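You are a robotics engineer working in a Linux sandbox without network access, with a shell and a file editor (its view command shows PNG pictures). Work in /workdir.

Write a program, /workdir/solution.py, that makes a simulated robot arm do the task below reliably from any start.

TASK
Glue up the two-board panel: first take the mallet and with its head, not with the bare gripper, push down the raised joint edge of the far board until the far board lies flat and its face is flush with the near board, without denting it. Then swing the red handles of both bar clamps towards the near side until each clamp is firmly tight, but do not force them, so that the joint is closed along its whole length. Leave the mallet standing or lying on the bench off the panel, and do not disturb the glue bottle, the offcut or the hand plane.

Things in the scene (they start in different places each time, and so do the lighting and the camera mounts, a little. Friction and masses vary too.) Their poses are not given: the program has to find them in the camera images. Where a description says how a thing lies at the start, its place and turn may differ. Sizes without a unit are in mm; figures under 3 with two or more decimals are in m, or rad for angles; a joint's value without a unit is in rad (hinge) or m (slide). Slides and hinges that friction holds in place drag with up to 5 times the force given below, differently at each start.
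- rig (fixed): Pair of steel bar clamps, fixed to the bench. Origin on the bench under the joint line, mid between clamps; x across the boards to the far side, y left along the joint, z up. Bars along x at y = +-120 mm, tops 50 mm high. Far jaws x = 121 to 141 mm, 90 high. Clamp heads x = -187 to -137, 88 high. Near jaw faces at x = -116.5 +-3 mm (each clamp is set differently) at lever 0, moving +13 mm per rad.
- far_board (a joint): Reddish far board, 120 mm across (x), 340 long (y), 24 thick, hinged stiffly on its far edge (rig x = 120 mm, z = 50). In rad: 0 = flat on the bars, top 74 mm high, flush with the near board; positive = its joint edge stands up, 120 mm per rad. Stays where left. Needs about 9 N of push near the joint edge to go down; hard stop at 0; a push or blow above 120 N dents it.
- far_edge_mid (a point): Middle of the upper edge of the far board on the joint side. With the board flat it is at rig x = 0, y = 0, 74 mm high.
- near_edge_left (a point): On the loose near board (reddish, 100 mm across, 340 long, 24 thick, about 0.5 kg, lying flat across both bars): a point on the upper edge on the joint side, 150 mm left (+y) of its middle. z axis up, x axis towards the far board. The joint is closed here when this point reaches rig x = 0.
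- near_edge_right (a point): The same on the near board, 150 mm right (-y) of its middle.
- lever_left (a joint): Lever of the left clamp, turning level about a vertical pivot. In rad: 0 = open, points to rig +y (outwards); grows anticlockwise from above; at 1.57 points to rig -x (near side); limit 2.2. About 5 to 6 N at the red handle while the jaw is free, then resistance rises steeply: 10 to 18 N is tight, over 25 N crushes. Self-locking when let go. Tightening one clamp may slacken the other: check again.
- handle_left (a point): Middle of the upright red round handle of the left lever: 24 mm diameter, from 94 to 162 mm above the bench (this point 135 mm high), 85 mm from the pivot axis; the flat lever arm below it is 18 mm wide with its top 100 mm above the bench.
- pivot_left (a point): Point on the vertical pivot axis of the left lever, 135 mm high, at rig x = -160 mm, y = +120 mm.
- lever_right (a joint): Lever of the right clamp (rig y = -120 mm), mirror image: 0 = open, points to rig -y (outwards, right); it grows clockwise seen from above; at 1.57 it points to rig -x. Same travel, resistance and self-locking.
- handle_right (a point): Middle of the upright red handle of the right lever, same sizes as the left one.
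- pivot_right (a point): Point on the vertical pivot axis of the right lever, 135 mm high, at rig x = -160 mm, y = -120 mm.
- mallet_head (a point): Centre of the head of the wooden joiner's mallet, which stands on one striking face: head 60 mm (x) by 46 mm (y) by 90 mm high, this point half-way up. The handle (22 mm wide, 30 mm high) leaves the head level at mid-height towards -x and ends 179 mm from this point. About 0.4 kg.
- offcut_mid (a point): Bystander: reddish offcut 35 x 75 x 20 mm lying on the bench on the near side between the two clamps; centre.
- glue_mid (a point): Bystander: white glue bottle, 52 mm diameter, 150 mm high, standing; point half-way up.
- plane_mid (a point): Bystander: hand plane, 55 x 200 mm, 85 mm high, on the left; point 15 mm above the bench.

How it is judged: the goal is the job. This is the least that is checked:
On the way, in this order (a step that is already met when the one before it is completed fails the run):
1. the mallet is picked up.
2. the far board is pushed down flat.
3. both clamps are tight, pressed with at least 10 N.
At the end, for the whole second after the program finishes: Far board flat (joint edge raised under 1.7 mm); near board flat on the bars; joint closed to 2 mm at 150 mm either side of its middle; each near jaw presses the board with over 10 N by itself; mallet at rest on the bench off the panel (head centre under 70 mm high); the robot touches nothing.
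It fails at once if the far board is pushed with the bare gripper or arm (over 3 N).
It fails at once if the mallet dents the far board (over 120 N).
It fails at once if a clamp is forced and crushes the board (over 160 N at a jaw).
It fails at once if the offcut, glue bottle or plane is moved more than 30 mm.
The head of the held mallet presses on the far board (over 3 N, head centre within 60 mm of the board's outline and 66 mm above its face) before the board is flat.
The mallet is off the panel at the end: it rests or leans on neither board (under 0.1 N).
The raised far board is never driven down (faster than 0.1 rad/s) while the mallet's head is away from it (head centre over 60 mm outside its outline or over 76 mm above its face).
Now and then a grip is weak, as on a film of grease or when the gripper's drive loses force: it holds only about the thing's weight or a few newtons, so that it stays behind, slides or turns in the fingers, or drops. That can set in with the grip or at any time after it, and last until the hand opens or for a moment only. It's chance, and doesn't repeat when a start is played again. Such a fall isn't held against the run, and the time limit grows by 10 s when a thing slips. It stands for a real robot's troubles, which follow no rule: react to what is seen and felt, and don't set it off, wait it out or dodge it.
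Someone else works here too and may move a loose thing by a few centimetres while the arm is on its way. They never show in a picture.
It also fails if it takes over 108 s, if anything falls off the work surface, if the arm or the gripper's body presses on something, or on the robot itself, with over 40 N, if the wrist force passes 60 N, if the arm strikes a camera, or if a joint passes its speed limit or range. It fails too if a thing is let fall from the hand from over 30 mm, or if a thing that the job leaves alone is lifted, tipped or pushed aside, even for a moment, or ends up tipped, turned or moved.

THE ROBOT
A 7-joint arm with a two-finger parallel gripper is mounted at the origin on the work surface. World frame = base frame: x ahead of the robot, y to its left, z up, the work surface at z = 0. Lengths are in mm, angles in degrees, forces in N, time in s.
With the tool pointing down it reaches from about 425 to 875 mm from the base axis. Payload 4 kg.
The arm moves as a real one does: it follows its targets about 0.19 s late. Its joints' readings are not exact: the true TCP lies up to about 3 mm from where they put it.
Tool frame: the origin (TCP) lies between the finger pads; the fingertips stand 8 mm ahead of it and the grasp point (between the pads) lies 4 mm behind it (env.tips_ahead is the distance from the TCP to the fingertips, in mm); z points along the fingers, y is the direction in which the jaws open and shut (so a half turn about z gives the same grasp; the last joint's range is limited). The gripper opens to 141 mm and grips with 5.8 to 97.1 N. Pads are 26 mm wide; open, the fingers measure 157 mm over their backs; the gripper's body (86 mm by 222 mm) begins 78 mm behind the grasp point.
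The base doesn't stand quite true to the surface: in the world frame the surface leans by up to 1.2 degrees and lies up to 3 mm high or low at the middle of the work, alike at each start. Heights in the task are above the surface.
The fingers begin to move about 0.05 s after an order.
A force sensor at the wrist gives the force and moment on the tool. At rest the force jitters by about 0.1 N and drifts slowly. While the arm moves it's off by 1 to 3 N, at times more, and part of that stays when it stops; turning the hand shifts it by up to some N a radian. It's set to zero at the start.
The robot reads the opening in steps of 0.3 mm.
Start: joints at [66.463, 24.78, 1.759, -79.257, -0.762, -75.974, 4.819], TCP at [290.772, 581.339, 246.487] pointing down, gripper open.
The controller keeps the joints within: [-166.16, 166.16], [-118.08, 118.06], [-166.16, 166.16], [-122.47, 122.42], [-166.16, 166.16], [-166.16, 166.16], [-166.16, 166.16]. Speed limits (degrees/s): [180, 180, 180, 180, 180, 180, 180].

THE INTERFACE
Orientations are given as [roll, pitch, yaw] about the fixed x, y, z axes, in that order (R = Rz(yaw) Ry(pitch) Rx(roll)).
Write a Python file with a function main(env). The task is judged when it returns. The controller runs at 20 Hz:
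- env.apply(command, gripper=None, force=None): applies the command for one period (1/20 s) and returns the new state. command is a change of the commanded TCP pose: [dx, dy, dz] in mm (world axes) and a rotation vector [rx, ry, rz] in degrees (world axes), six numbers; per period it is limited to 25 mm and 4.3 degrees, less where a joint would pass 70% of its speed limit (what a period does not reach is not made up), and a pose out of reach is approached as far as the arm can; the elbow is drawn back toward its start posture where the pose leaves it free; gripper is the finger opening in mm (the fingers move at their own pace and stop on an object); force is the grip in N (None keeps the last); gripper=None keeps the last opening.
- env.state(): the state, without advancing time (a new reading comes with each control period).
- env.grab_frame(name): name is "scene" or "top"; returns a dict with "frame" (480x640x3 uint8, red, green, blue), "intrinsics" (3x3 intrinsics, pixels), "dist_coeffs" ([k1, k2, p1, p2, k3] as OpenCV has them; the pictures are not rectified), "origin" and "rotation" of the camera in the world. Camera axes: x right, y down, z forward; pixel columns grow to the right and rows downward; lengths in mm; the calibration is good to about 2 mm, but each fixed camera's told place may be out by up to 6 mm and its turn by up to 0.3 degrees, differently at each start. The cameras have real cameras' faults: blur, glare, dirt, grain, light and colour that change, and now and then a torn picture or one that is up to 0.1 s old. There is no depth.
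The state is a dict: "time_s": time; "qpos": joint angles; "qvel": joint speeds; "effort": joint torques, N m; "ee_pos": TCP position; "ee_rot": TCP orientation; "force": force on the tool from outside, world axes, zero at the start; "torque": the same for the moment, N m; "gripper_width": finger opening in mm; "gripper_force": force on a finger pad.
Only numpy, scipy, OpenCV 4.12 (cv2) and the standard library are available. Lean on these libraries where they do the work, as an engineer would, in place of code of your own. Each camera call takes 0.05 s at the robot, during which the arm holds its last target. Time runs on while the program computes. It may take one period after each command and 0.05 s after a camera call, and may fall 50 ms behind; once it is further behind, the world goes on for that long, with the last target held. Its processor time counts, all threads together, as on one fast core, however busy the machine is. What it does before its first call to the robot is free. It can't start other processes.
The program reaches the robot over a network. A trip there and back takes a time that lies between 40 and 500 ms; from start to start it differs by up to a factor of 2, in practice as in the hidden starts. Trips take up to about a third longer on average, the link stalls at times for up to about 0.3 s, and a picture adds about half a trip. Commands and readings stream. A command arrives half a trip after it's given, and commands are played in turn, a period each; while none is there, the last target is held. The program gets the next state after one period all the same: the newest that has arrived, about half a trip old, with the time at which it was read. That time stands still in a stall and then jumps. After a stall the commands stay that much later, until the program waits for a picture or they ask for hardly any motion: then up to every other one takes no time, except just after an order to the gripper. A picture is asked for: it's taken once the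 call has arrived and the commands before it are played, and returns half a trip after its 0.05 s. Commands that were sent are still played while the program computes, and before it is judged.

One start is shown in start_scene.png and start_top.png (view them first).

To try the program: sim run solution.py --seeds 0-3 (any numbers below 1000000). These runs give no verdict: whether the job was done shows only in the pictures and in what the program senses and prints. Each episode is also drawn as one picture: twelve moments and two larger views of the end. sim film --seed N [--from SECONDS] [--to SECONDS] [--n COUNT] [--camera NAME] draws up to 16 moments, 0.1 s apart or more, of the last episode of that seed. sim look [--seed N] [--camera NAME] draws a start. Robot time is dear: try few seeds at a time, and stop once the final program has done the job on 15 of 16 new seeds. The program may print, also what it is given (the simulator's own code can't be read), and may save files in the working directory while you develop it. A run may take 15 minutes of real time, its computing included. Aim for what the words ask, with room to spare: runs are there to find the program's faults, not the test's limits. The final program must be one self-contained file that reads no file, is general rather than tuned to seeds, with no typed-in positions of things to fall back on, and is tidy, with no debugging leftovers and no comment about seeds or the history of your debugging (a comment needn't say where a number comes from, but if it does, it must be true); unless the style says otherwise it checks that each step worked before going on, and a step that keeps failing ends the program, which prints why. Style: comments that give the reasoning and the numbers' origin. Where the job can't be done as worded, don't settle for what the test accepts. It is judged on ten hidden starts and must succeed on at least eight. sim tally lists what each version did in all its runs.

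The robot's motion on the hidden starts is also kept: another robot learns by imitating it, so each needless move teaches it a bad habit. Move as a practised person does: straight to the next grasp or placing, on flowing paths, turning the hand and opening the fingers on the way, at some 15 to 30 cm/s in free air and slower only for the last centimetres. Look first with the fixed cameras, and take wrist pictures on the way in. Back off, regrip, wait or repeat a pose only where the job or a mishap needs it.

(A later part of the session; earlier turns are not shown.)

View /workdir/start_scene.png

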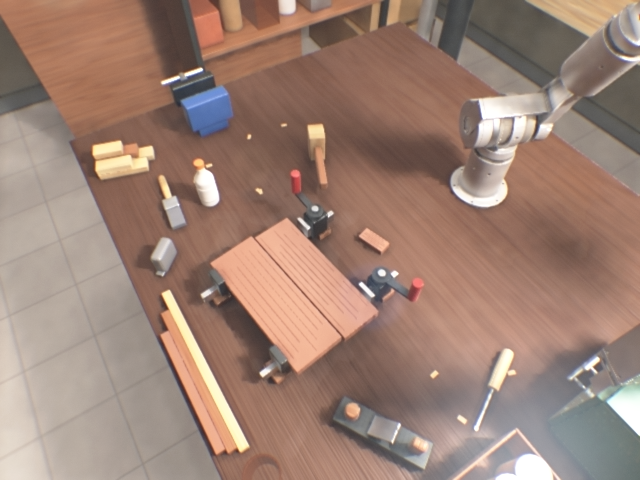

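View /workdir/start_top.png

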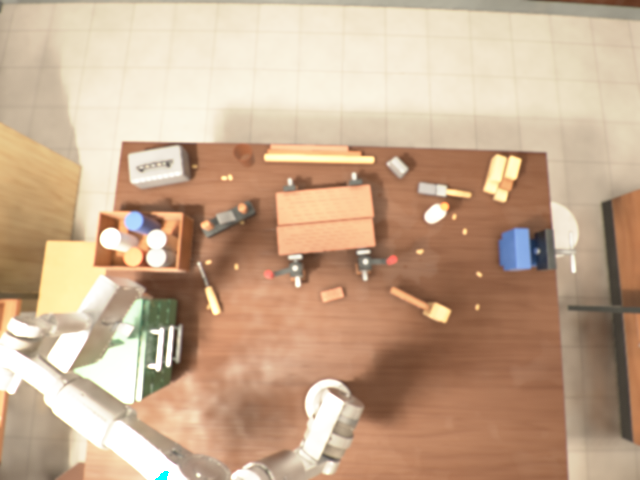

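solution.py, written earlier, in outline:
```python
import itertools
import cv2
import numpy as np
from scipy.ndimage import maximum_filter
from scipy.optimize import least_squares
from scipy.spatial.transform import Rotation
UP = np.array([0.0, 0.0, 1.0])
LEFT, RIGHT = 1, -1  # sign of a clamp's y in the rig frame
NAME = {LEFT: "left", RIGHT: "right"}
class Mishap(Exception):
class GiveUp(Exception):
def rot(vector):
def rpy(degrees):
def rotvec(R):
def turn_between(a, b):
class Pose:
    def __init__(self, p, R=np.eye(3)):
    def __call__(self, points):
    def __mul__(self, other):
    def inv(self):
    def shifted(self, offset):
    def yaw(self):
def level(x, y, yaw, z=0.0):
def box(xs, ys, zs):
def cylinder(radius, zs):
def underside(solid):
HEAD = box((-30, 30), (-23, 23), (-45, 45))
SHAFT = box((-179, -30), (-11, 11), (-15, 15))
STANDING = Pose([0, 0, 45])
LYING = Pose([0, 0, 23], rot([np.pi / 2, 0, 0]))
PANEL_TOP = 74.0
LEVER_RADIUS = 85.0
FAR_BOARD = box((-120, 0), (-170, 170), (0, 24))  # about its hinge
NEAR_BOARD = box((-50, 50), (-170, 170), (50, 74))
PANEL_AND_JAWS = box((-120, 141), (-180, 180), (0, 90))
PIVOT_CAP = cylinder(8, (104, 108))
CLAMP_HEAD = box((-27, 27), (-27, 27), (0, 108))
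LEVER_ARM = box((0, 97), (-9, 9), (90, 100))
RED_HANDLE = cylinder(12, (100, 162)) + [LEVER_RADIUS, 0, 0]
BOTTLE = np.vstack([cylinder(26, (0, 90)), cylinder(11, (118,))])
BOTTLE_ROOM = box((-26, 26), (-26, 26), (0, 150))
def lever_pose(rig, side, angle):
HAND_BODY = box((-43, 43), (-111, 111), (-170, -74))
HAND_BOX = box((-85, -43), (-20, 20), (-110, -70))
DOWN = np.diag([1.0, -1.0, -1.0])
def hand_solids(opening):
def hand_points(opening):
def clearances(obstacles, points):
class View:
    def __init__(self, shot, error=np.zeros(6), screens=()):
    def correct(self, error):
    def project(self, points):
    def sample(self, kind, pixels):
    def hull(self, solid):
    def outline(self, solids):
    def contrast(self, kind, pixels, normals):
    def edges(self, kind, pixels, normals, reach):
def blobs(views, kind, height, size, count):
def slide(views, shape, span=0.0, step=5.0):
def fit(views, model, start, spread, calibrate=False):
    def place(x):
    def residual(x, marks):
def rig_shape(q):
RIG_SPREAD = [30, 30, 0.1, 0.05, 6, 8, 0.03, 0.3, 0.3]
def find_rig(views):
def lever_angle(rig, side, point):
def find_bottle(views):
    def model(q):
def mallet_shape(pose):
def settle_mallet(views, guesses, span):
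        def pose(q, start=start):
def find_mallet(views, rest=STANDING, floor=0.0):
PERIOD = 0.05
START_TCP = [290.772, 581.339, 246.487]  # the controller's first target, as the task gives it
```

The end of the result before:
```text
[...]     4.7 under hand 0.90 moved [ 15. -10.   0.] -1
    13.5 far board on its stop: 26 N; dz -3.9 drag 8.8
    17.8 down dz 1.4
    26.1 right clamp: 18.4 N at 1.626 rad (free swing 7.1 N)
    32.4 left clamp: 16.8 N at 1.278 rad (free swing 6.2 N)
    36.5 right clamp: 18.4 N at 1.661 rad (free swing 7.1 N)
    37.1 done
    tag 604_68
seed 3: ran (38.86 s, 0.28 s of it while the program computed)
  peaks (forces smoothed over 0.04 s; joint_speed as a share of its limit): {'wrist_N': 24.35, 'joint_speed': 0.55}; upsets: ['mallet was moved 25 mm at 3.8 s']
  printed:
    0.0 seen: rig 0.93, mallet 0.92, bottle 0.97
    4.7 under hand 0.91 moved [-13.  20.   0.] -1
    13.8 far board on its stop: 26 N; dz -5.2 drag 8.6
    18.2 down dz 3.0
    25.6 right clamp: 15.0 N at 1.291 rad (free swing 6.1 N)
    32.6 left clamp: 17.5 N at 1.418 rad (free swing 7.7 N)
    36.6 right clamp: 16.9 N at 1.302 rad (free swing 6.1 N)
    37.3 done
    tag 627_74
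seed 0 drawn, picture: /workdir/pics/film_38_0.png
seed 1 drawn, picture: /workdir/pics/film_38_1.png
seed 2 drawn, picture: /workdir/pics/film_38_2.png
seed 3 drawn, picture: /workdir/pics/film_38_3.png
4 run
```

View /workdir/pics/film_38_0.png

```bash
cd /workdir; cat > sh.py <<'E'
import pickle,sys
from solution import *
np.set_printoptions(precision=1,suppress=True,linewidth=220)
d=pickle.load(open('data/run_%s.pkl'%sys.argv[1],'rb'));a,b,k=float(sys.argv[2]),float(sys.argv[3]),int(sys.argv[4])
rig=Pose(*d['rig']);cmd=np.array(START_TCP)
for i,l in enumerate(d['log']):
    cmd=cmd+l['c'][:3]
    for n,t in d['notes']:
        if n==i and a<l['time_s']<b: print('   >>',t)
    if a<l['time_s']<b and (i%k==0 or l['g'] is not None):
        R=rpy(l['ee_rot']);f=R.T@l['force'];t=R.T@l['torque']
        print('%.2f'%l['time_s'],l['ee_pos'],cmd-l['ee_pos'],'F',l['force'],'T',l['torque']*10,'w %.1f g %.0f'%(l['gripper_width'],l['gripper_force']),l['g'] or '','aR %.3f aL %.3f'%(lever_angle(rig,-1,l['ee_pos']),lever_angle(rig,1,l['ee_pos'])),'q4 %.0f'%l['qpos'][3])
E
python3 sh.py 627_33 3.5 38 4
```

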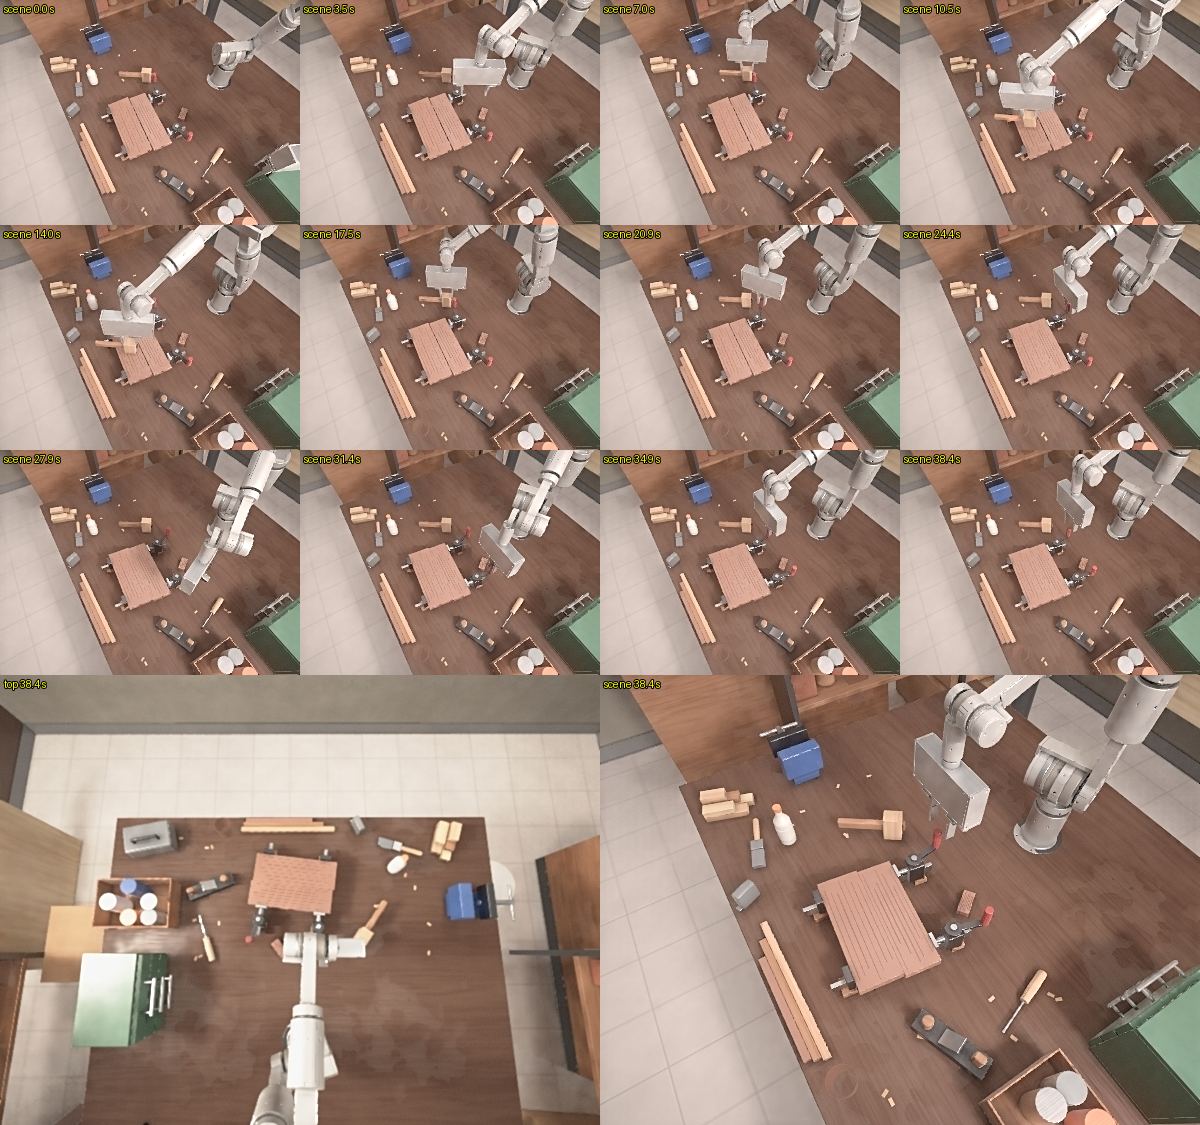

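```text
3.52 [418.8  29.2 184.3] [   2.7 -104.3  -13.2] F [ 1.1  0.1 -1.6] T [ 0.   0.  -0.1] w 113.9 g 0  aR 2.666 aL 2.841 q4 -113
3.73 [418.6 -25.9 177.3] [   1.4 -104.5  -12.6] F [-1.4 -0.   0.1] T [-0.1 -0.1  0. ] w 113.9 g 0  aR 2.299 aL 2.950 q4 -113
3.92 [417.3 -80.5 170.5] [  -0.  -104.7  -14.9] F [-0.5  0.6 -1.2] T [-0.   0.1  0. ] w 113.9 g 0  aR 1.066 aL 3.010 q4 -112
4.12 [ 416.  -132.6  164.2] [ -2.1 -99.9 -23.6] F [ 0.7 -1.2 -0. ] T [-0.1 -0.1 -0.1] w 113.9 g 0  aR 0.388 aL 3.049 q4 -111
4.33 [ 413.3 -188.7  154.1] [ -0.8 -61.4 -30.9] F [-0.6  0.3  0.2] T [-0.1 -0.1  0. ] w 113.9 g 0  aR 0.192 aL 3.074 q4 -109
   >> under hand 0.95 moved [-1. -1.  0.] -1
4.81 [ 410.6 -251.7  123. ] [ 1.6  0.7 -3.6] F [-0.2 -0.5 -0.9] T [-0.2  0.1 -0. ] w 113.9 g 0 114.0 aR 0.102 aL 3.096 q4 -108
4.87 [ 411.3 -251.6  122. ] [ 0.7  0.5 -3.7] F [ 0.2 -0.3 -0.5] T [-0.2 -0.   0. ] w 113.9 g 0  aR 0.099 aL 3.098 q4 -108
5.05 [ 411.6 -250.4  120.6] [  0.2  -0.9 -17.2] F [-0.  -0.1 -0.5] T [-0.2  0.  -0.1] w 113.9 g 0  aR 0.099 aL 3.098 q4 -108
5.26 [ 413.5 -250.3  114.7] [ -1.7  -1.  -20.1] F [ 0.3 -0.7  0. ] T [-0.2  0.  -0. ] w 113.9 g 0  aR 0.089 aL 3.102 q4 -109
5.47 [ 413.1 -249.2  102.5] [ -1.3  -2.  -16.6] F [-0.4  0.3 -0.4] T [0.3 0.1 0. ] w 113.9 g 0  aR 0.092 aL 3.101 q4 -109
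5.64 [ 412.3 -250.6   94.5] [ -0.4  -0.7 -17.3] F [-0.7  0.  -0.4] T [-0.1  0.2  0.1] w 113.9 g 0  aR 0.095 aL 3.100 q4 -110
5.77 [ 412.  -251.1   88.9] [ -0.1  -0.2 -13.9] F [ 0.4 -0.3 -0.2] T [-0.1  0.   0.1] w 113.9 g 0  aR 0.096 aL 3.099 q4 -110
5.86 [ 411.9 -251.3   84.9] [-0.  -0.  -9.9] F [ 0.  -0.3 -0.4] T [-0.  -0.1  0. ] w 113.9 g 0  aR 0.096 aL 3.099 q4 -111
6.06 [ 411.6 -251.3   77.1] [ 0.2  0.  -2.1] F [ 0.2  0.3 -0.8] T [-0.   0.1 -0.1] w 105.1 g 0  aR 0.098 aL 3.098 q4 -111
6.27 [ 412.  -250.9   75.1] [-0.2 -0.4 -0.1] F [-0.3 -0.2 -0.5] T [-0.2  0.1  0.1] w 76.5 g 0  aR 0.096 aL 3.099 q4 -111
6.46 [ 411.9 -250.9   74.6] [-0.1 -0.3  2. ] F [-0.8  1.5  5.8] T [ 4.9  3.8 -0. ] w 59.6 g 95  aR 0.097 aL 3.099 q4 -111
6.65 [ 411.9 -251.    74.5] [-0.1 -0.3 20.4] F [-3.4  4.4 15.2] T [10.8  7.9 -0.2] w 59.6 g 95  aR 0.096 aL 3.099 q4 -111
6.86 [ 411.4 -250.8   75.7] [ 0.4 -0.5 63.6] F [ 0.9 -0.2 -5.4] T [ 0.2 -0.   0. ] w 59.6 g 95  aR 0.099 aL 3.098 q4 -111
7.07 [ 408.  -251.2   98.4] [ 4.9  1.1 95.5] F [-0.3 -0.3 -5. ] T [-0.1  0.  -0. ] w 59.6 g 95  aR 0.116 aL 3.090 q4 -110
7.27 [ 409.2 -251.5  143.8] [13.7 12.1 93.1] F [-0.9  1.3 -5.7] T [0.4 0.7 0. ] w 59.6 g 95  aR 0.110 aL 3.093 q4 -108
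7.47 [ 410.7 -251.4  195.5] [33.6 34.9 63.1] F [-2.3  0.2 -4.3] T [-1.9  2.2 -0.2] w 59.6 g 95  aR 0.102 aL 3.096 q4 -104
7.67 [ 422.3 -239.4  235.1] [54.2 57.3 25.2] F [-2.  -0.3 -5.1] T [-0.6  1.6 -0. ] w 59.6 g 95  aR 0.053 aL 3.119 q4 -101
7.86 [ 443.6 -217.2  254.2] [70.8 75.5  3.4] F [ 0.8 -0.4 -3.4] T [-1.   1.1 -0. ] w 59.6 g 95  aR -0.059 aL -3.119 q4 -98
8.07 [ 477.7 -181.4  259.5] [74.5 80.  -4.6] F [-1.2  1.7 -4.8] T [0.1 1.3 0.1] w 59.6 g 95  aR -0.331 aL -3.033 q4 -96
8.27 [ 515.2 -142.   257.6] [74.8 81.  -5.4] F [ 0.6 -0.1 -5.3] T [ 0.2  1.3 -0. ] w 59.6 g 95  aR -0.806 aL -2.916 q4 -94
8.46 [ 551.7 -103.4  255.1] [76.  82.9 -5.8] F [-1.6  0.  -4.2] T [ 0.2  1.3 -0. ] w 59.6 g 95  aR -1.331 aL -2.774 q4 -91
8.65 [588.4 -63.7 252.6] [ 73.2  79.4 -14.2] F [-0.4 -3.4 -6.8] T [0.2 1.4 0. ] w 59.6 g 95  aR -1.713 aL -2.598 q4 -88
8.87 [629.7 -17.8 248.5] [ 42.9  45.2 -35.6] F [-1.   0.5 -6.1] T [1.  1.  0.1] w 59.6 g 95  aR -1.963 aL -2.361 q4 -83
9.06 [658.2  13.7 235.8] [ 14.5  13.7 -47.2] F [-0.8  0.3 -3.8] T [1.9 0.9 0.1] w 59.6 g 95  aR -2.067 aL -2.182 q4 -80
9.25 [672.5  25.3 213.3] [  0.2   2.2 -31.2] F [ 1.2  0.4 -4. ] T [ 0.9 -0.   0.1] w 59.6 g 95  aR -2.091 aL -2.106 q4 -80
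9.44 [672.6  26.7 191.8] [  0.    0.7 -15.3] F [-0.4  0.5 -4.7] T [ 0.3  1.8 -0. ] w 59.6 g 95  aR -2.096 aL -2.101 q4 -81
9.67 [672.9  28.1 182.2] [ -0.2  -0.7 -11.4] F [ 0.1 -0.3 -4.3] T [0.3 1.8 0.1] w 59.6 g 95  aR -2.101 aL -2.096 q4 -82
9.86 [672.7  27.8 176.4] [ -0.1  -0.3 -11.1] F [-0.5 -0.1 -4.8] T [ 0.3  1.8 -0. ] w 59.6 g 95  aR -2.100 aL -2.098 q4 -83
10.07 [672.7  27.5 170.3] [-0.  -0.  -7.8] F [-0.   0.6 -5.3] T [ 0.3  1.7 -0.1] w 59.6 g 95  aR -2.099 aL -2.099 q4 -83
10.26 [672.6  27.4 165.1] [ 0.1  0.  -4.4] F [-0.8  0.3 -5.5] T [0.3 1.9 0. ] w 59.6 g 95  aR -2.099 aL -2.099 q4 -83
10.47 [672.7  27.4 162.4] [-0.   0.  -3.5] F [ 0.2  0.5 -4.9] T [0.4 1.7 0.1] w 59.6 g 95  aR -2.099 aL -2.099 q4 -84
10.67 [672.7  27.4 160.5] [-0.   0.  -3.4] F [ 0.3 -0.1 -4.4] T [0.4 1.6 0.1] w 59.6 g 95  aR -2.099 aL -2.099 q4 -84
10.87 [672.7  27.4 158.7] [-0.   0.  -3.4] F [-0.5 -0.1 -4.8] T [ 0.3  1.7 -0. ] w 59.6 g 95  aR -2.099 aL -2.099 q4 -84
11.06 [672.7  27.4 157. ] [-0.   0.  -3.5] F [ 0.1  0.2 -4.8] T [ 0.3  1.6 -0.1] w 59.6 g 95  aR -2.099 aL -2.099 q4 -84
11.26 [672.6  27.4 155.2] [-0.   0.  -3.5] F [-0.4 -0.2 -4.8] T [0.3 1.7 0.1] w 59.6 g 95  aR -2.099 aL -2.099 q4 -84
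11.44 [672.7  27.4 154. ] [-0.1  0.  -4.1] F [-0.7  0.1 -2. ] T [0.9 3.9 0. ] w 59.6 g 95  aR -2.099 aL -2.099 q4 -84
11.66 [673.3  27.3 153.3] [-0.6  0.1 -5.2] F [-1.1  0.3  4.6] T [1.6 7.3 0. ] w 59.6 g 95  aR -2.098 aL -2.098 q4 -84
11.87 [672.6  27.4 150.3] [ 0.  -0.  -3.4] F [-2.1  0.4  4. ] T [ 1.8  8.6 -0. ] w 59.6 g 95  aR -2.099 aL -2.099 q4 -85
12.06 [672.5  27.4 148.1] [ 0.1 -0.  -2.3] F [-1.6  0.8  3.6] T [ 1.7  8.6 -0.1] w 59.6 g 95  aR -2.099 aL -2.099 q4 -85
12.27 [672.5  27.4 146.7] [ 0.1 -0.  -2. ] F [-1.9  0.7  3.8] T [ 1.9  8.8 -0.1] w 59.6 g 95  aR -2.099 aL -2.099 q4 -85
12.45 [672.6  27.4 146.3] [ 0.1 -0.  -2.5] F [-2.7  0.9  7.3] T [ 2.6 11.8 -0.2] w 59.6 g 95  aR -2.099 aL -2.099 q4 -85
12.67 [672.6  27.5 146.2] [ 0.  -0.1 -3.3] F [-3.7  1.2 12. ] T [ 3.8 16.2 -0.1] w 59.6 g 95  aR -2.099 aL -2.099 q4 -85
12.86 [672.7  27.6 146.1] [-0.  -0.1 -3.8] F [-4.5  1.5 15.8] T [ 4.7 19.7 -0.1] w 59.6 g 95  aR -2.099 aL -2.098 q4 -85
13.05 [672.7  27.6 146.1] [-0.  -0.2 -4.2] F [-5.2  1.6 19.2] T [ 5.5 22.8 -0.1] w 59.6 g 95  aR -2.100 aL -2.098 q4 -85
13.25 [672.7  27.6 146. ] [-0.1 -0.2 -4.4] F [-5.8  1.8 21.9] T [ 6.1 25.3  0. ] w 59.6 g 95  aR -2.100 aL -2.098 q4 -85
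   >> far board on its stop: 26 N; dz -4.2 drag 8.7
13.47 [672.7  27.6 146. ] [-0.1 -0.2  4. ] F [-6.4  2.  23.9] T [ 6.6 27.1 -0. ] w 59.6 g 95  aR -2.100 aL -2.098 q4 -85
13.67 [672.8  27.7 146. ] [-0.1 -0.2  4. ] F [-6.9  1.9 24.9] T [ 6.8 28.9  0.1] w 59.6 g 95  aR -2.100 aL -2.098 q4 -85
13.86 [672.6  27.5 146.1] [-1.  -1.1  4.4] F [-2.   1.1 12.5] T [ 3.8 11.  -0.2] w 59.6 g 95  aR -2.099 aL -2.099 q4 -85
14.07 [672.6  27.5 146.2] [-12.7 -13.6  10.4] F [-0.7  1.2  9.9] T [ 3.4  6.9 -0.2] w 59.6 g 95  aR -2.099 aL -2.099 q4 -85
14.27 [671.8  25.8 146.5] [-40.3 -42.3  24.7] F [ 0.8  0.5 -4. ] T [ 2.2  0.3 -0.1] w 59.6 g 95  aR -2.094 aL -2.106 q4 -85
14.47 [654.5  10.8 155.2] [-58.5 -65.3  34.4] F [ 0.3  1.4 -4.5] T [1.9 1.9 0.1] w 59.6 g 95  aR -2.061 aL -2.202 q4 -87
14.67 [626.6 -22.6 173.5] [-66.1 -69.8  34.5] F [-0.2 -0.2 -4.6] T [0.4 1.1 0.1] w 59.6 g 95  aR -1.942 aL -2.383 q4 -90
14.87 [591.9 -60.3 192.1] [-67.  -70.1  34.3] F [-1.  -1.  -7.1] T [ 0.4  1.4 -0. ] w 59.6 g 95  aR -1.737 aL -2.580 q4 -93
15.06 [557.8 -96.7 209.8] [-68.5 -71.6  34.9] F [-0.7  0.5 -3.5] T [0.3 1.3 0. ] w 59.6 g 95  aR -1.409 aL -2.747 q4 -95
15.27 [ 520.7 -136.3  229. ] [-66.1 -69.2  33.1] F [ 0.1  0.5 -5.4] T [0.3 1.2 0. ] w 59.6 g 95  aR -0.887 aL -2.897 q4 -97
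15.47 [ 485.  -174.2  247.5] [-55.7 -58.2  13. ] F [-0.2  0.2 -5. ] T [ 0.3  1.2 -0. ] w 59.6 g 95  aR -0.408 aL -3.012 q4 -98
15.66 [ 452.6 -209.6  261.7] [-37.3 -37.8 -29.1] F [ 1.9 -1.4 -4.6] T [0.1 1.2 0. ] w 59.6 g 95  aR -0.118 aL -3.097 q4 -98
15.86 [ 424.1 -238.9  257.4] [-12.4 -12.4 -74.7] F [-0.7 -0.8 -4.7] T [-1.6  3.1 -0.2] w 59.6 g 95  aR 0.044 aL 3.123 q4 -100
16.05 [ 414.9 -248.5  231.3] [  -3.3   -2.8 -100.7] F [-0.3 -1.8 -3.5] T [-0.5  2.1 -0. ] w 59.6 g 95  aR 0.084 aL 3.105 q4 -103
16.27 [ 412.3 -251.1  178.5] [ -0.6  -0.2 -78.1] F [ 0.5 -1.2 -5.4] T [ 0.2  1.1 -0. ] w 59.6 g 95  aR 0.095 aL 3.100 q4 -107
16.40 [ 410.9 -252.4  145.1] [  0.7   1.2 -52.8] F [-2.  -1.1 -4.7] T [ 0.2  1.1 -0. ] w 59.6 g 95  aR 0.100 aL 3.097 q4 -110
16.66 [ 410.1 -253.   104.8] [  1.5   1.8 -17.5] F [-0.6  0.1 -5.4] T [-0.1  1.1  0. ] w 59.6 g 95  aR 0.103 aL 3.096 q4 -112
16.87 [ 411.4 -252.2   93.6] [  0.3   0.9 -11.4] F [ 0.3 -0.1 -4.8] T [0.2 0.7 0.1] w 59.6 g 95  aR 0.098 aL 3.098 q4 -113
17.07 [ 411.7 -251.4   87.4] [ -0.1   0.2 -10.1] F [-0.  -0.4 -4.7] T [0.5 0.7 0. ] w 59.6 g 95  aR 0.097 aL 3.099 q4 -113
17.27 [ 411.8 -251.2   82. ] [-0.1 -0.  -8.2] F [-0.2 -0.1 -4.5] T [0.2 1.  0. ] w 59.6 g 95  aR 0.097 aL 3.099 q4 -113
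17.47 [ 411.7 -251.2   77. ] [-0.  -0.  -5.2] F [ 0.1 -0.1 -5.4] T [0.1 0.8 0.1] w 59.6 g 95  aR 0.097 aL 3.099 q4 -114
17.66 [ 411.7 -251.3   74.6] [-0.1  0.1 -4.8] F [-1.4  1.4  5.5] T [ 5.3  6.2 -0.2] w 59.6 g 95  aR 0.097 aL 3.099 q4 -114
   >> down dz 3.8
17.72 [ 411.8 -251.3   74.6] [-0.1  0.1 -4.8] F [-2.6  2.  11.3] T [ 7.4  9.9 -0.5] w 59.6 g 95 103.649 aR 0.097 aL 3.099 q4 -114
17.87 [ 411.8 -251.3   74.5] [-0.1  0.1 -4.7] F [-5.   3.6 23.3] T [11.9 16.2 -0.9] w 59.6 g 95  aR 0.097 aL 3.099 q4 -114
18.04 [ 414.2 -252.    71.4] [-2.6  0.8 -1.6] F [ 0.4 -0.1  0.2] T [-0.3 -0.3 -0. ] w 70.4 g 0  aR 0.083 aL 3.105 q4 -114
18.27 [ 411.9 -251.1   69.9] [-0.2  0.2 12.8] F [-0.1 -0.  -0.6] T [-0.1  0.1 -0. ] w 100.4 g 0  aR 0.097 aL 3.099 q4 -114
18.45 [ 411.6 -251.1   69.9] [ 0.7  5.9 51.1] F [ 0.  -0.1 -0.3] T [-0.3 -0.2 -0. ] w 103.5 g 0  aR 0.098 aL 3.098 q4 -114
18.51 [ 410.6 -250.6   70.3] [ 2.   9.3 63.7] F [ 0.1  0.2 -1.7] T [-0.1 -0.3  0. ] w 103.8 g 0 68.0 aR 0.104 aL 3.096 q4 -114
18.66 [ 409.1 -248.9   83.3] [ 5.5 25.7 83.6] F [ 0.5  0.1 -2.2] T [-0.2 -0.1 -0. ] w 103.8 g 0  aR 0.114 aL 3.092 q4 -113
18.86 [ 412.1 -242.8  122.1] [ 6.2 56.7 74.3] F [ 0.3  2.2 -1.3] T [-0.5 -0.1 -0.1] w 90.7 g 0  aR 0.106 aL 3.096 q4 -111
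19.07 [ 414.6 -220.1  166.2] [ 6.6 62.6 27.6] F [-2.4 -1.1 -0.5] T [-0.7  0.3  0. ] w 68.7 g 0  aR 0.123 aL 3.093 q4 -110
19.27 [ 418.5 -184.5  192.9] [  3.8  38.4 -32.7] F [-3.9  0.4 -0.8] T [0.2 1.6 0. ] w 68.1 g 0  aR 0.163 aL 3.086 q4 -110
19.46 [ 423.2 -157.5  189.7] [ -0.7  12.4 -48.2] F [-1.   0.8 -0.8] T [ 0.4  0.1 -0. ] w 68.1 g 0  aR 0.196 aL 3.086 q4 -111
19.56 [ 422.4 -150.2  177. ] [  0.1   5.1 -37. ] F [ 0.2 -0.3 -0.9] T [ 0.5 -0.1  0. ] w 68.1 g 0 28.0 aR 0.230 aL 3.079 q4 -112
19.64 [ 422.3 -147.1  164.8] [  0.2   2.  -24.8] F [-0.3  1.4 -1. ] T [ 0.3  0.1 -0.1] w 68.1 g 0  aR 0.243 aL 3.077 q4 -113
19.87 [ 422.4 -145.   144.6] [-0.9  0.3 -4.6] F [-1.  -0.6 -1.6] T [-0.1  0.2 -0.1] w 60.3 g 0  aR 0.251 aL 3.076 q4 -115
20.05 [ 422.9 -144.4  141. ] [-13.7   5.9  -1. ] F [-0.4  0.  -0.7] T [0.1 0.1 0.1] w 35.0 g 0  aR 0.248 aL 3.078 q4 -115
20.27 [ 420.1 -143.7  138.8] [-25.8  16.9   1.2] F [ 0.2 -0.9 -0.5] T [-0.1 -0.1  0. ] w 28.0 g 0  aR 0.282 aL 3.068 q4 -116
20.45 [ 413.1 -139.9  138.6] [-30.6  27.3   1.4] F [ 5.6 -1.4 -4.5] T [ -4.8 -13.3   0.1] w 28.0 g 3  aR 0.376 aL 3.045 q4 -117
20.67 [ 398.9 -130.   138.9] [-20.9  25.1   1.1] F [ 6.1 -4.3 -3.9] T [ -8.8 -12.    0.3] w 28.0 g 3  aR 0.582 aL 2.994 q4 -118
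20.85 [ 388.8 -120.   139.4] [-12.6  18.9   0.6] F [ 5.1 -5.1  1. ] T [-10.8 -11.1   0.4] w 28.0 g 3  aR 0.750 aL 2.953 q4 -118
21.07 [ 383.1 -112.5  139.6] [-8.6 15.4  0.4] F [ 4.8 -4.8  1.7] T [-10.   -9.9   0.6] w 28.0 g 3  aR 0.862 aL 2.927 q4 -118
21.27 [ 380.7 -108.7  139.7] [-7.8 16.   0.3] F [ 5.1 -4.   2. ] T [ -9.7 -10.2   0.7] w 28.0 g 3  aR 0.915 aL 2.916 q4 -118
21.46 [ 378.8 -105.3  139.7] [-7.3 17.2  0.3] F [ 4.2 -4.2  1.3] T [ -9.7 -10.2   0.9] w 28.0 g 3  aR 0.962 aL 2.906 q4 -118
21.67 [ 376.8 -101.1  139.8] [-6.4 17.7  0.2] F [ 4.  -4.3  0.8] T [-11.4  -9.2   1. ] w 28.0 g 3  aR 1.016 aL 2.894 q4 -118
21.87 [374.9 -96.8 139.8] [-5.3 18.1  0.2] F [ 3.5 -5.5  2.4] T [-12.8  -7.1   1.2] w 28.0 g 3  aR 1.072 aL 2.883 q4 -118
22.04 [373.4 -93.  139.8] [-4.5 18.9  0.2] F [ 2.3 -6.   2.2] T [-13.6  -5.3   1.3] w 28.0 g 3  aR 1.121 aL 2.873 q4 -118
22.15 [372.6 -90.5 139.8] [-4.  21.   0.2] F [ 2.1 -6.2  1.1] T [-14.2  -4.3   1.2] w 28.0 g 3  aR 1.151 aL 2.867 q4 -118
22.45 [370.9 -84.2 139.7] [-2.3 16.9  0.3] F [ 0.9 -6.4  1.7] T [-15.6  -1.7   1.5] w 28.0 g 3  aR 1.229 aL 2.853 q4 -119
22.67 [370.3 -81.3 139.7] [-1.7 18.3  0.3] F [ 0.4 -7.6  1.7] T [-16.9  -0.8   1.6] w 28.0 g 3  aR 1.263 aL 2.847 q4 -119
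22.87 [369.9 -78.6 139.7] [-1.1 19.6  0.3] F [ 1.  -8.6  0.5] T [-20.7  -0.7   2.2] w 28.0 g 4  aR 1.295 aL 2.841 q4 -119
23.06 [369.6 -75.5 139.6] [-0.4 19.8  0.4] F [ -0.9 -12.6   0.7] T [-26.4  -0.    3. ] w 28.0 g 6  aR 1.332 aL 2.835 q4 -119
23.26 [369.3 -72.5 139.6] [ 0.2 18.7  0.4] F [ -1.1 -14.8  -0.4] T [-31.7   0.7   3.7] w 28.3 g 7  aR 1.369 aL 2.830 q4 -119
23.45 [369.2 -70.  139.5] [ 0.3 16.6  0.5] F [ -1.5 -16.7  -1.5] T [-35.3   1.1   4.4] w 28.3 g 8  aR 1.398 aL 2.826 q4 -119
23.65 [369.2 -68.3 139.5] [ 0.3 14.9  0.5] F [ -1.6 -18.3  -2.6] T [-38.    1.6   4.9] w 28.3 g 9  aR 1.418 aL 2.823 q4 -119
23.70 [369.2 -68.  139.4] [ 0.3 14.1  0.6] F [ -2.  -18.2  -2.1] T [-38.3   1.6   5. ] w 28.3 g 9 68.0 aR 1.422 aL 2.822 q4 -119
23.86 [369.2 -67.6 139.4] [0.1 9.7 0.6] F [ -1.1 -18.4  -2.5] T [-38.7   1.6   5. ] w 28.3 g 9  aR 1.426 aL 2.822 q4 -119
24.05 [369.7 -63.6 139.1] [-0.9 -4.3  0.9] F [ 0.8 -2.4 -0.6] T [-7.2 -4.9  1. ] w 43.5 g 2  aR 1.474 aL 2.817 q4 -119
   >> right clamp: 18.1 N at 1.418 rad (free swing 6.9 N)
24.06 [369.7 -63.4 139.1] [-1.  -7.   2.4] F [ 0.7 -2.8 -1. ] T [-7.1 -4.6  0.9] w 44.8 g 2  aR 1.476 aL 2.817 q4 -119
24.47 [368.9 -65.2 138.5] [-0.2 -5.3 21.6] F [-1.3 -1.1 -0.1] T [-0.9 -0.1  0. ] w 68.1 g 0  aR 1.455 aL 2.817 q4 -119
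24.66 [369.1 -66.2 138.8] [ 0.5 -1.4 58.7] F [ 1.2 -0.4  0.2] T [-1.3 -2.5  0. ] w 68.1 g 0  aR 1.443 aL 2.819 q4 -119
24.87 [367.9 -71.  144.8] [11.1 32.3 75.3] F [ 0.4 -0.6 -1.5] T [-1.1 -1.6  0. ] w 68.1 g 0  aR 1.387 aL 2.823 q4 -119
25.07 [367.6 -70.9 170.1] [27.4 81.6 54.9] F [ 1.8 -0.8 -1.3] T [-0.9 -1.2 -0. ] w 68.1 g 0  aR 1.388 aL 2.822 q4 -119
25.26 [367.6 -65.5 201.2] [ 44.  126.9  23.8] F [ 0.1 -5.7  0.6] T [-3.4  0.8 -0.1] w 68.1 g 0  aR 1.452 aL 2.813 q4 -118
25.47 [380.4 -30.5 220.1] [ 47.7 142.7   4.9] F [ 2.  -0.4 -0.8] T [-0.8 -0.5 -0.1] w 68.1 g 0  aR 1.897 aL 2.796 q4 -116
25.66 [396.2  14.9 225.9] [ 48.3 148.   -0.9] F [-0.9 -0.  -1. ] T [-0.8 -0.2 -0. ] w 68.1 g 0  aR 2.400 aL 2.760 q4 -115
25.87 [413.5  70.1 226.8] [ 47.4 143.4  -4. ] F [ 2.1 -2.5 -0.5] T [-0.8 -0.3 -0.3] w 68.1 g 0  aR 2.730 aL 2.665 q4 -112
26.07 [429.7 122.6 226.9] [ 42.9 126.7 -21.8] F [-0.6 -3.1  1.3] T [-0.7 -0.1 -0.2] w 68.1 g 0  aR 2.890 aL 2.439 q4 -110
26.26 [445.5 171.1 227. ] [ 29.5  85.6 -58. ] F [-0.  -2.4 -0.3] T [-1.   0.  -0.2] w 68.1 g 0  aR 2.982 aL 1.724 q4 -106
26.46 [461.7 219.6 221.3] [ 13.3  37.1 -78.1] F [ 0.4 -1.7  0.6] T [-0.5  0.1 -0.3] w 68.1 g 0  aR 3.045 aL 0.556 q4 -103
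26.61 [468.8 245.9 206.7] [  6.2  10.8 -66.7] F [-0.6  0.8  2.1] T [ 0.4 -0.1 -0.3] w 68.1 g 0 28.0 aR 3.065 aL 0.322 q4 -101
26.67 [470.6 251.9 198.7] [  4.4   4.8 -58.7] F [-0.2  0.3  1. ] T [-0.4  0.8 -0.1] w 68.1 g 0  aR 3.070 aL 0.286 q4 -101
26.87 [474.5 259.1 166.6] [ -0.6  -2.5 -26.6] F [-2.1 -1.1 -1.1] T [-1.   0.1 -0.2] w 68.1 g 0  aR 3.081 aL 0.228 q4 -103
26.92 [474.6 259.3 159.9] [ -9.5  -4.1 -19.9] F [-0.1 -0.9 -1.4] T [-1.   0.2 -0.3] w 68.1 g 0  aR 3.081 aL 0.228 q4 -103
27.27 [474.9 256.5 141.6] [-18.9  -3.9  -1.6] F [ 0.5 -2.  -0.6] T [-0.9 -0.1 -0.2] w 35.0 g 0  aR 3.083 aL 0.227 q4 -104
27.44 [472.4 255.9 138.5] [-33.6 -11.5   1.5] F [ 0.  -1.8 -1. ] T [-0.5  0.2 -0.1] w 28.3 g 0  aR 3.075 aL 0.257 q4 -105
27.67 [468.6 253.9 137.9] [-44.  -20.5   2.1] F [ 6.3  1.2 -6.1] T [  4.9 -12.9  -0.2] w 28.0 g 3  aR 3.063 aL 0.306 q4 -106
27.86 [455.5 250.7 138.1] [-35.7 -22.4   1.9] F [ 6.7  0.4 -5.6] T [  4.8 -13.7  -0.4] w 28.0 g 4  aR 3.022 aL 0.468 q4 -108
28.06 [438.9 242.9 138.3] [-22.  -18.    1.7] F [ 7.4  0.2 -4.6] T [  4.1 -13.8  -0.6] w 28.0 g 3  aR 2.969 aL 0.688 q4 -110
28.27 [426.4 233.5 138.5] [-12.2 -12.2   1.5] F [ 4.7  0.6 -6.3] T [  3.2 -12.   -0.6] w 28.0 g 3  aR 2.926 aL 0.875 q4 -112
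28.42 [422.8 229.8 138.5] [-11.3 -12.6   1.5] F [ 5.   0.5 -4.4] T [  3.6 -11.6  -0.6] w 28.0 g 3  aR 2.913 aL 0.936 q4 -113
28.42 [422.8 229.8 138.5] [-12.5 -14.6   1.5] F [ 5.   0.5 -4.4] T [  3.6 -11.6  -0.6] w 28.0 g 3  aR 2.913 aL 0.936 q4 -113
28.85 [416.4 222.4 138.7] [ -7.9 -10.3   1.3] F [ 5.9  0.4 -4.4] T [  3.7 -11.7  -0.7] w 28.0 g 3  aR 2.888 aL 1.053 q4 -114
29.07 [413.8 219.  138.9] [ -7.4 -11.2   1.1] F [ 6.3  1.2 -3.6] T [  4.6 -11.3  -0.6] w 28.0 g 3  aR 2.878 aL 1.104 q4 -114
29.26 [412.7 217.2 138.9] [ -8.2 -13.9   1.1] F [ 5.7  1.3 -3.9] T [  4.9 -11.4  -0.7] w 28.0 g 2  aR 2.873 aL 1.129 q4 -114
29.46 [410.8 214.1 138.9] [ -7.9 -15.2   1.1] F [ 5.5  2.3 -3.8] T [  5.5 -11.2  -0.7] w 28.0 g 3  aR 2.865 aL 1.173 q4 -115
29.65 [408.7 210.3 138.9] [ -7.2 -16.    1.1] F [ 5.6  2.8 -5. ] T [  6.4 -10.7  -0.6] w 28.0 g 3  aR 2.855 aL 1.224 q4 -115
29.86 [406.6 205.9 138.9] [ -6.3 -16.3   1.1] F [ 5.4  3.4 -4.3] T [  7.3 -10.   -0.7] w 28.0 g 3  aR 2.845 aL 1.282 q4 -116
30.06 [404.9 201.6 139. ] [ -5.4 -16.8   1. ] F [ 4.8  2.8 -3.8] T [ 7.9 -9.4 -0.7] w 28.0 g 3  aR 2.836 aL 1.337 q4 -116
30.15 [404.2 199.8 139. ] [ -5.3 -19.7   1. ] F [ 4.5  3.7 -4.1] T [  9.5 -10.   -0.7] w 28.0 g 3  aR 2.833 aL 1.361 q4 -116
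30.47 [403.1 194.8 139. ] [ -4.4 -16.8   1. ] F [ 7.6  7.6 -8.5] T [ 17.4 -14.9  -0.9] w 28.0 g 5  aR 2.825 aL 1.421 q4 -116
30.66 [402.6 192.  139. ] [ -4. -17.   1.] F [  8.5   9.8 -10.2] T [ 21.7 -17.8  -1.3] w 28.0 g 6  aR 2.821 aL 1.456 q4 -117
30.86 [402.3 189.5 139. ] [ -3.7 -16.4   1. ] F [  8.3  12.7 -10.8] T [ 26.8 -17.4  -1.4] w 28.3 g 7  aR 2.818 aL 1.486 q4 -117
31.06 [402.  187.4 139. ] [ -3.5 -14.7   1. ] F [  8.3  14.4 -11.8] T [ 31.1 -17.2  -1.6] w 28.3 g 8  aR 2.816 aL 1.511 q4 -117
31.26 [401.9 185.6 139. ] [ -3.3 -12.8   1. ] F [  8.5  16.8 -12.8] T [ 34.6 -17.2  -1.5] w 28.3 g 8  aR 2.814 aL 1.533 q4 -117
31.31 [401.8 185.2 139. ] [ -3.2 -12.    1. ] F [  8.7  16.9 -12.9] T [ 35.2 -17.1  -1.6] w 28.3 g 9 68.0 aR 2.813 aL 1.537 q4 -117
31.47 [401.8 184.4 139. ] [-2.8 -7.6  1. ] F [  8.1  17.3 -12.7] T [ 36.5 -17.4  -1.8] w 28.3 g 9  aR 2.812 aL 1.547 q4 -117
31.66 [401.7 184.  139. ] [-1.9  1.7  1. ] F [  9.5  17.3 -15. ] T [ 36.1 -19.6  -1.8] w 28.3 g 9  aR 2.812 aL 1.552 q4 -117
   >> left clamp: 18.6 N at 1.533 rad (free swing 7.8 N)
31.82 [401.5 180.6 139.2] [-1.5  7.5  2.3] F [ 6.4  5.7 -4.9] T [ 13.  -11.3  -1.2] w 37.1 g 3  aR 2.808 aL 1.593 q4 -117
32.06 [396.  177.6 139. ] [ 4.1 10.4 21.2] F [-1.9 -1.1  0.8] T [-1.8  2.4  0.1] w 66.4 g 0  aR 2.784 aL 1.633 q4 -117
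32.24 [396.8 183.8 139. ] [ 2.9  1.2 58.8] F [ 0.8 -0.4 -1. ] T [-0.3 -0.3 -0.1] w 68.1 g 0  aR 2.793 aL 1.562 q4 -117
32.46 [398.1 186.7 142.2] [ -1.8 -32.5  78.2] F [ 0.4 -0.5 -0.2] T [-0.4 -0.3 -0.1] w 68.1 g 0  aR 2.800 aL 1.527 q4 -116
32.67 [399.  187.8 164.9] [ -8.9 -87.4  60.1] F [ 0.6 -1.7 -1.6] T [-0.3 -0.3 -0.1] w 68.1 g 0  aR 2.805 aL 1.513 q4 -114
32.86 [399.8 183.3 196.9] [ -16.3 -138.2   28.1] F [ 1.2 -0.4 -0.7] T [ 0.7 -0.3 -0.1] w 68.1 g 0  aR 2.804 aL 1.563 q4 -112
33.07 [397.5 148.9 219.8] [ -20.9 -159.1    4.8] F [ 0.8 -0.4  1.4] T [ 0.2 -0.3 -0.1] w 68.1 g 0  aR 2.761 aL 1.960 q4 -112
33.27 [393.3  96.9 225.7] [ -22.7 -153.   -14.3] F [4.  0.7 1.1] T [-0.3 -0.3 -0.1] w 68.1 g 0  aR 2.662 aL 2.391 q4 -113
33.47 [385.8  41.1 226.4] [ -17.1 -111.5  -47.1] F [0.6 0.5 0.3] T [-0.4 -0.1 -0.1] w 68.1 g 0  aR 2.452 aL 2.626 q4 -114
33.67 [378.2 -14.5 224.1] [ -9.5 -56.  -76.8] F [ 1.7 -1.   1.3] T [-0.4 -0.5 -0.1] w 68.1 g 0  aR 2.045 aL 2.753 q4 -115
33.86 [372.1 -58.3 210.7] [ -3.4 -12.2 -70.7] F [ 2.4 -1.3  1. ] T [-0.5  0.4 -0. ] w 68.1 g 0 28.0 aR 1.540 aL 2.816 q4 -116
34.07 [370.5 -72.1 177.6] [ -1.8   1.7 -37.6] F [ 0.8 -1.5 -0.8] T [-1.1 -0.3  0.1] w 68.1 g 0  aR 1.372 aL 2.833 q4 -116
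34.27 [372.2 -69.9 151. ] [ -3.6   4.1 -11. ] F [ 1.2 -1.1 -1.4] T [-0.2 -2.2 -0.1] w 68.1 g 0  aR 1.397 aL 2.836 q4 -116
34.47 [369.4 -73.2 142.3] [-0.7 12.1 -2.3] F [ 0.8 -0.6 -0.8] T [-0.7 -1.5 -0.1] w 45.8 g 0  aR 1.361 aL 2.831 q4 -117
34.66 [368.8 -75.5 141.2] [ 0.3 19.2 -1.2] F [ 1.3 -3.4 -0.4] T [-6.4 -5.3  0.8] w 28.6 g 1  aR 1.334 aL 2.833 q4 -117
34.86 [369.  -73.4 141. ] [ 0.7 21.1 -1. ] F [ -0.6 -12.8   1.5] T [-30.8   1.4   3.3] w 28.3 g 7  aR 1.359 aL 2.830 q4 -117
35.07 [368.8 -69.8 141. ] [ 1.2 19.7 -1. ] F [ -0.7 -17.2  -0.7] T [-36.5   1.6   4.2] w 28.3 g 8  aR 1.400 aL 2.824 q4 -117
35.26 [368.9 -66.6 140.9] [ 1.2 16.6 -0.9] F [ -1.1 -20.5  -0.6] T [-41.6   1.8   5.3] w 28.3 g 9  aR 1.439 aL 2.819 q4 -117
35.47 [369.  -63.8 140.8] [ 1.1 13.4 -0.8] F [ -1.9 -22.3  -1.4] T [-45.5   1.9   6. ] w 28.3 g 10 68.0 aR 1.471 aL 2.815 q4 -117
35.67 [369.1 -62.5 140.7] [ 0.4  5.7 -0.7] F [ -1.2 -22.5  -2. ] T [-47.    1.8   6.4] w 28.3 g 11  aR 1.487 aL 2.813 q4 -117
35.86 [370.3 -58.7 140.6] [-1.6 -6.8 -0.6] F [ 4.8 -7.3  0.7] T [-16.6 -10.9   2.9] w 42.5 g 3  aR 1.533 aL 2.810 q4 -117
   >> right clamp: 19.3 N at 1.464 rad (free swing 6.9 N)
36.07 [370.4 -54.6 139.5] [ -1.8 -12.    3.6] F [ 1.  -1.3  1.1] T [-4.1 -1.2  0.3] w 66.7 g 1  aR 1.581 aL 2.804 q4 -117
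36.25 [369.8 -59.7 139.2] [-1.2 -6.9 28.3] F [ 0.4 -0.8 -0.9] T [-0.8 -1.9 -0.1] w 68.1 g 0  aR 1.520 aL 2.811 q4 -117
36.47 [369.3 -64.5 142.5] [-0.7 -2.2 49.4] F [ 0.9 -0.8 -1.4] T [-0.7 -2.1 -0.1] w 68.1 g 0  aR 1.464 aL 2.817 q4 -117
```

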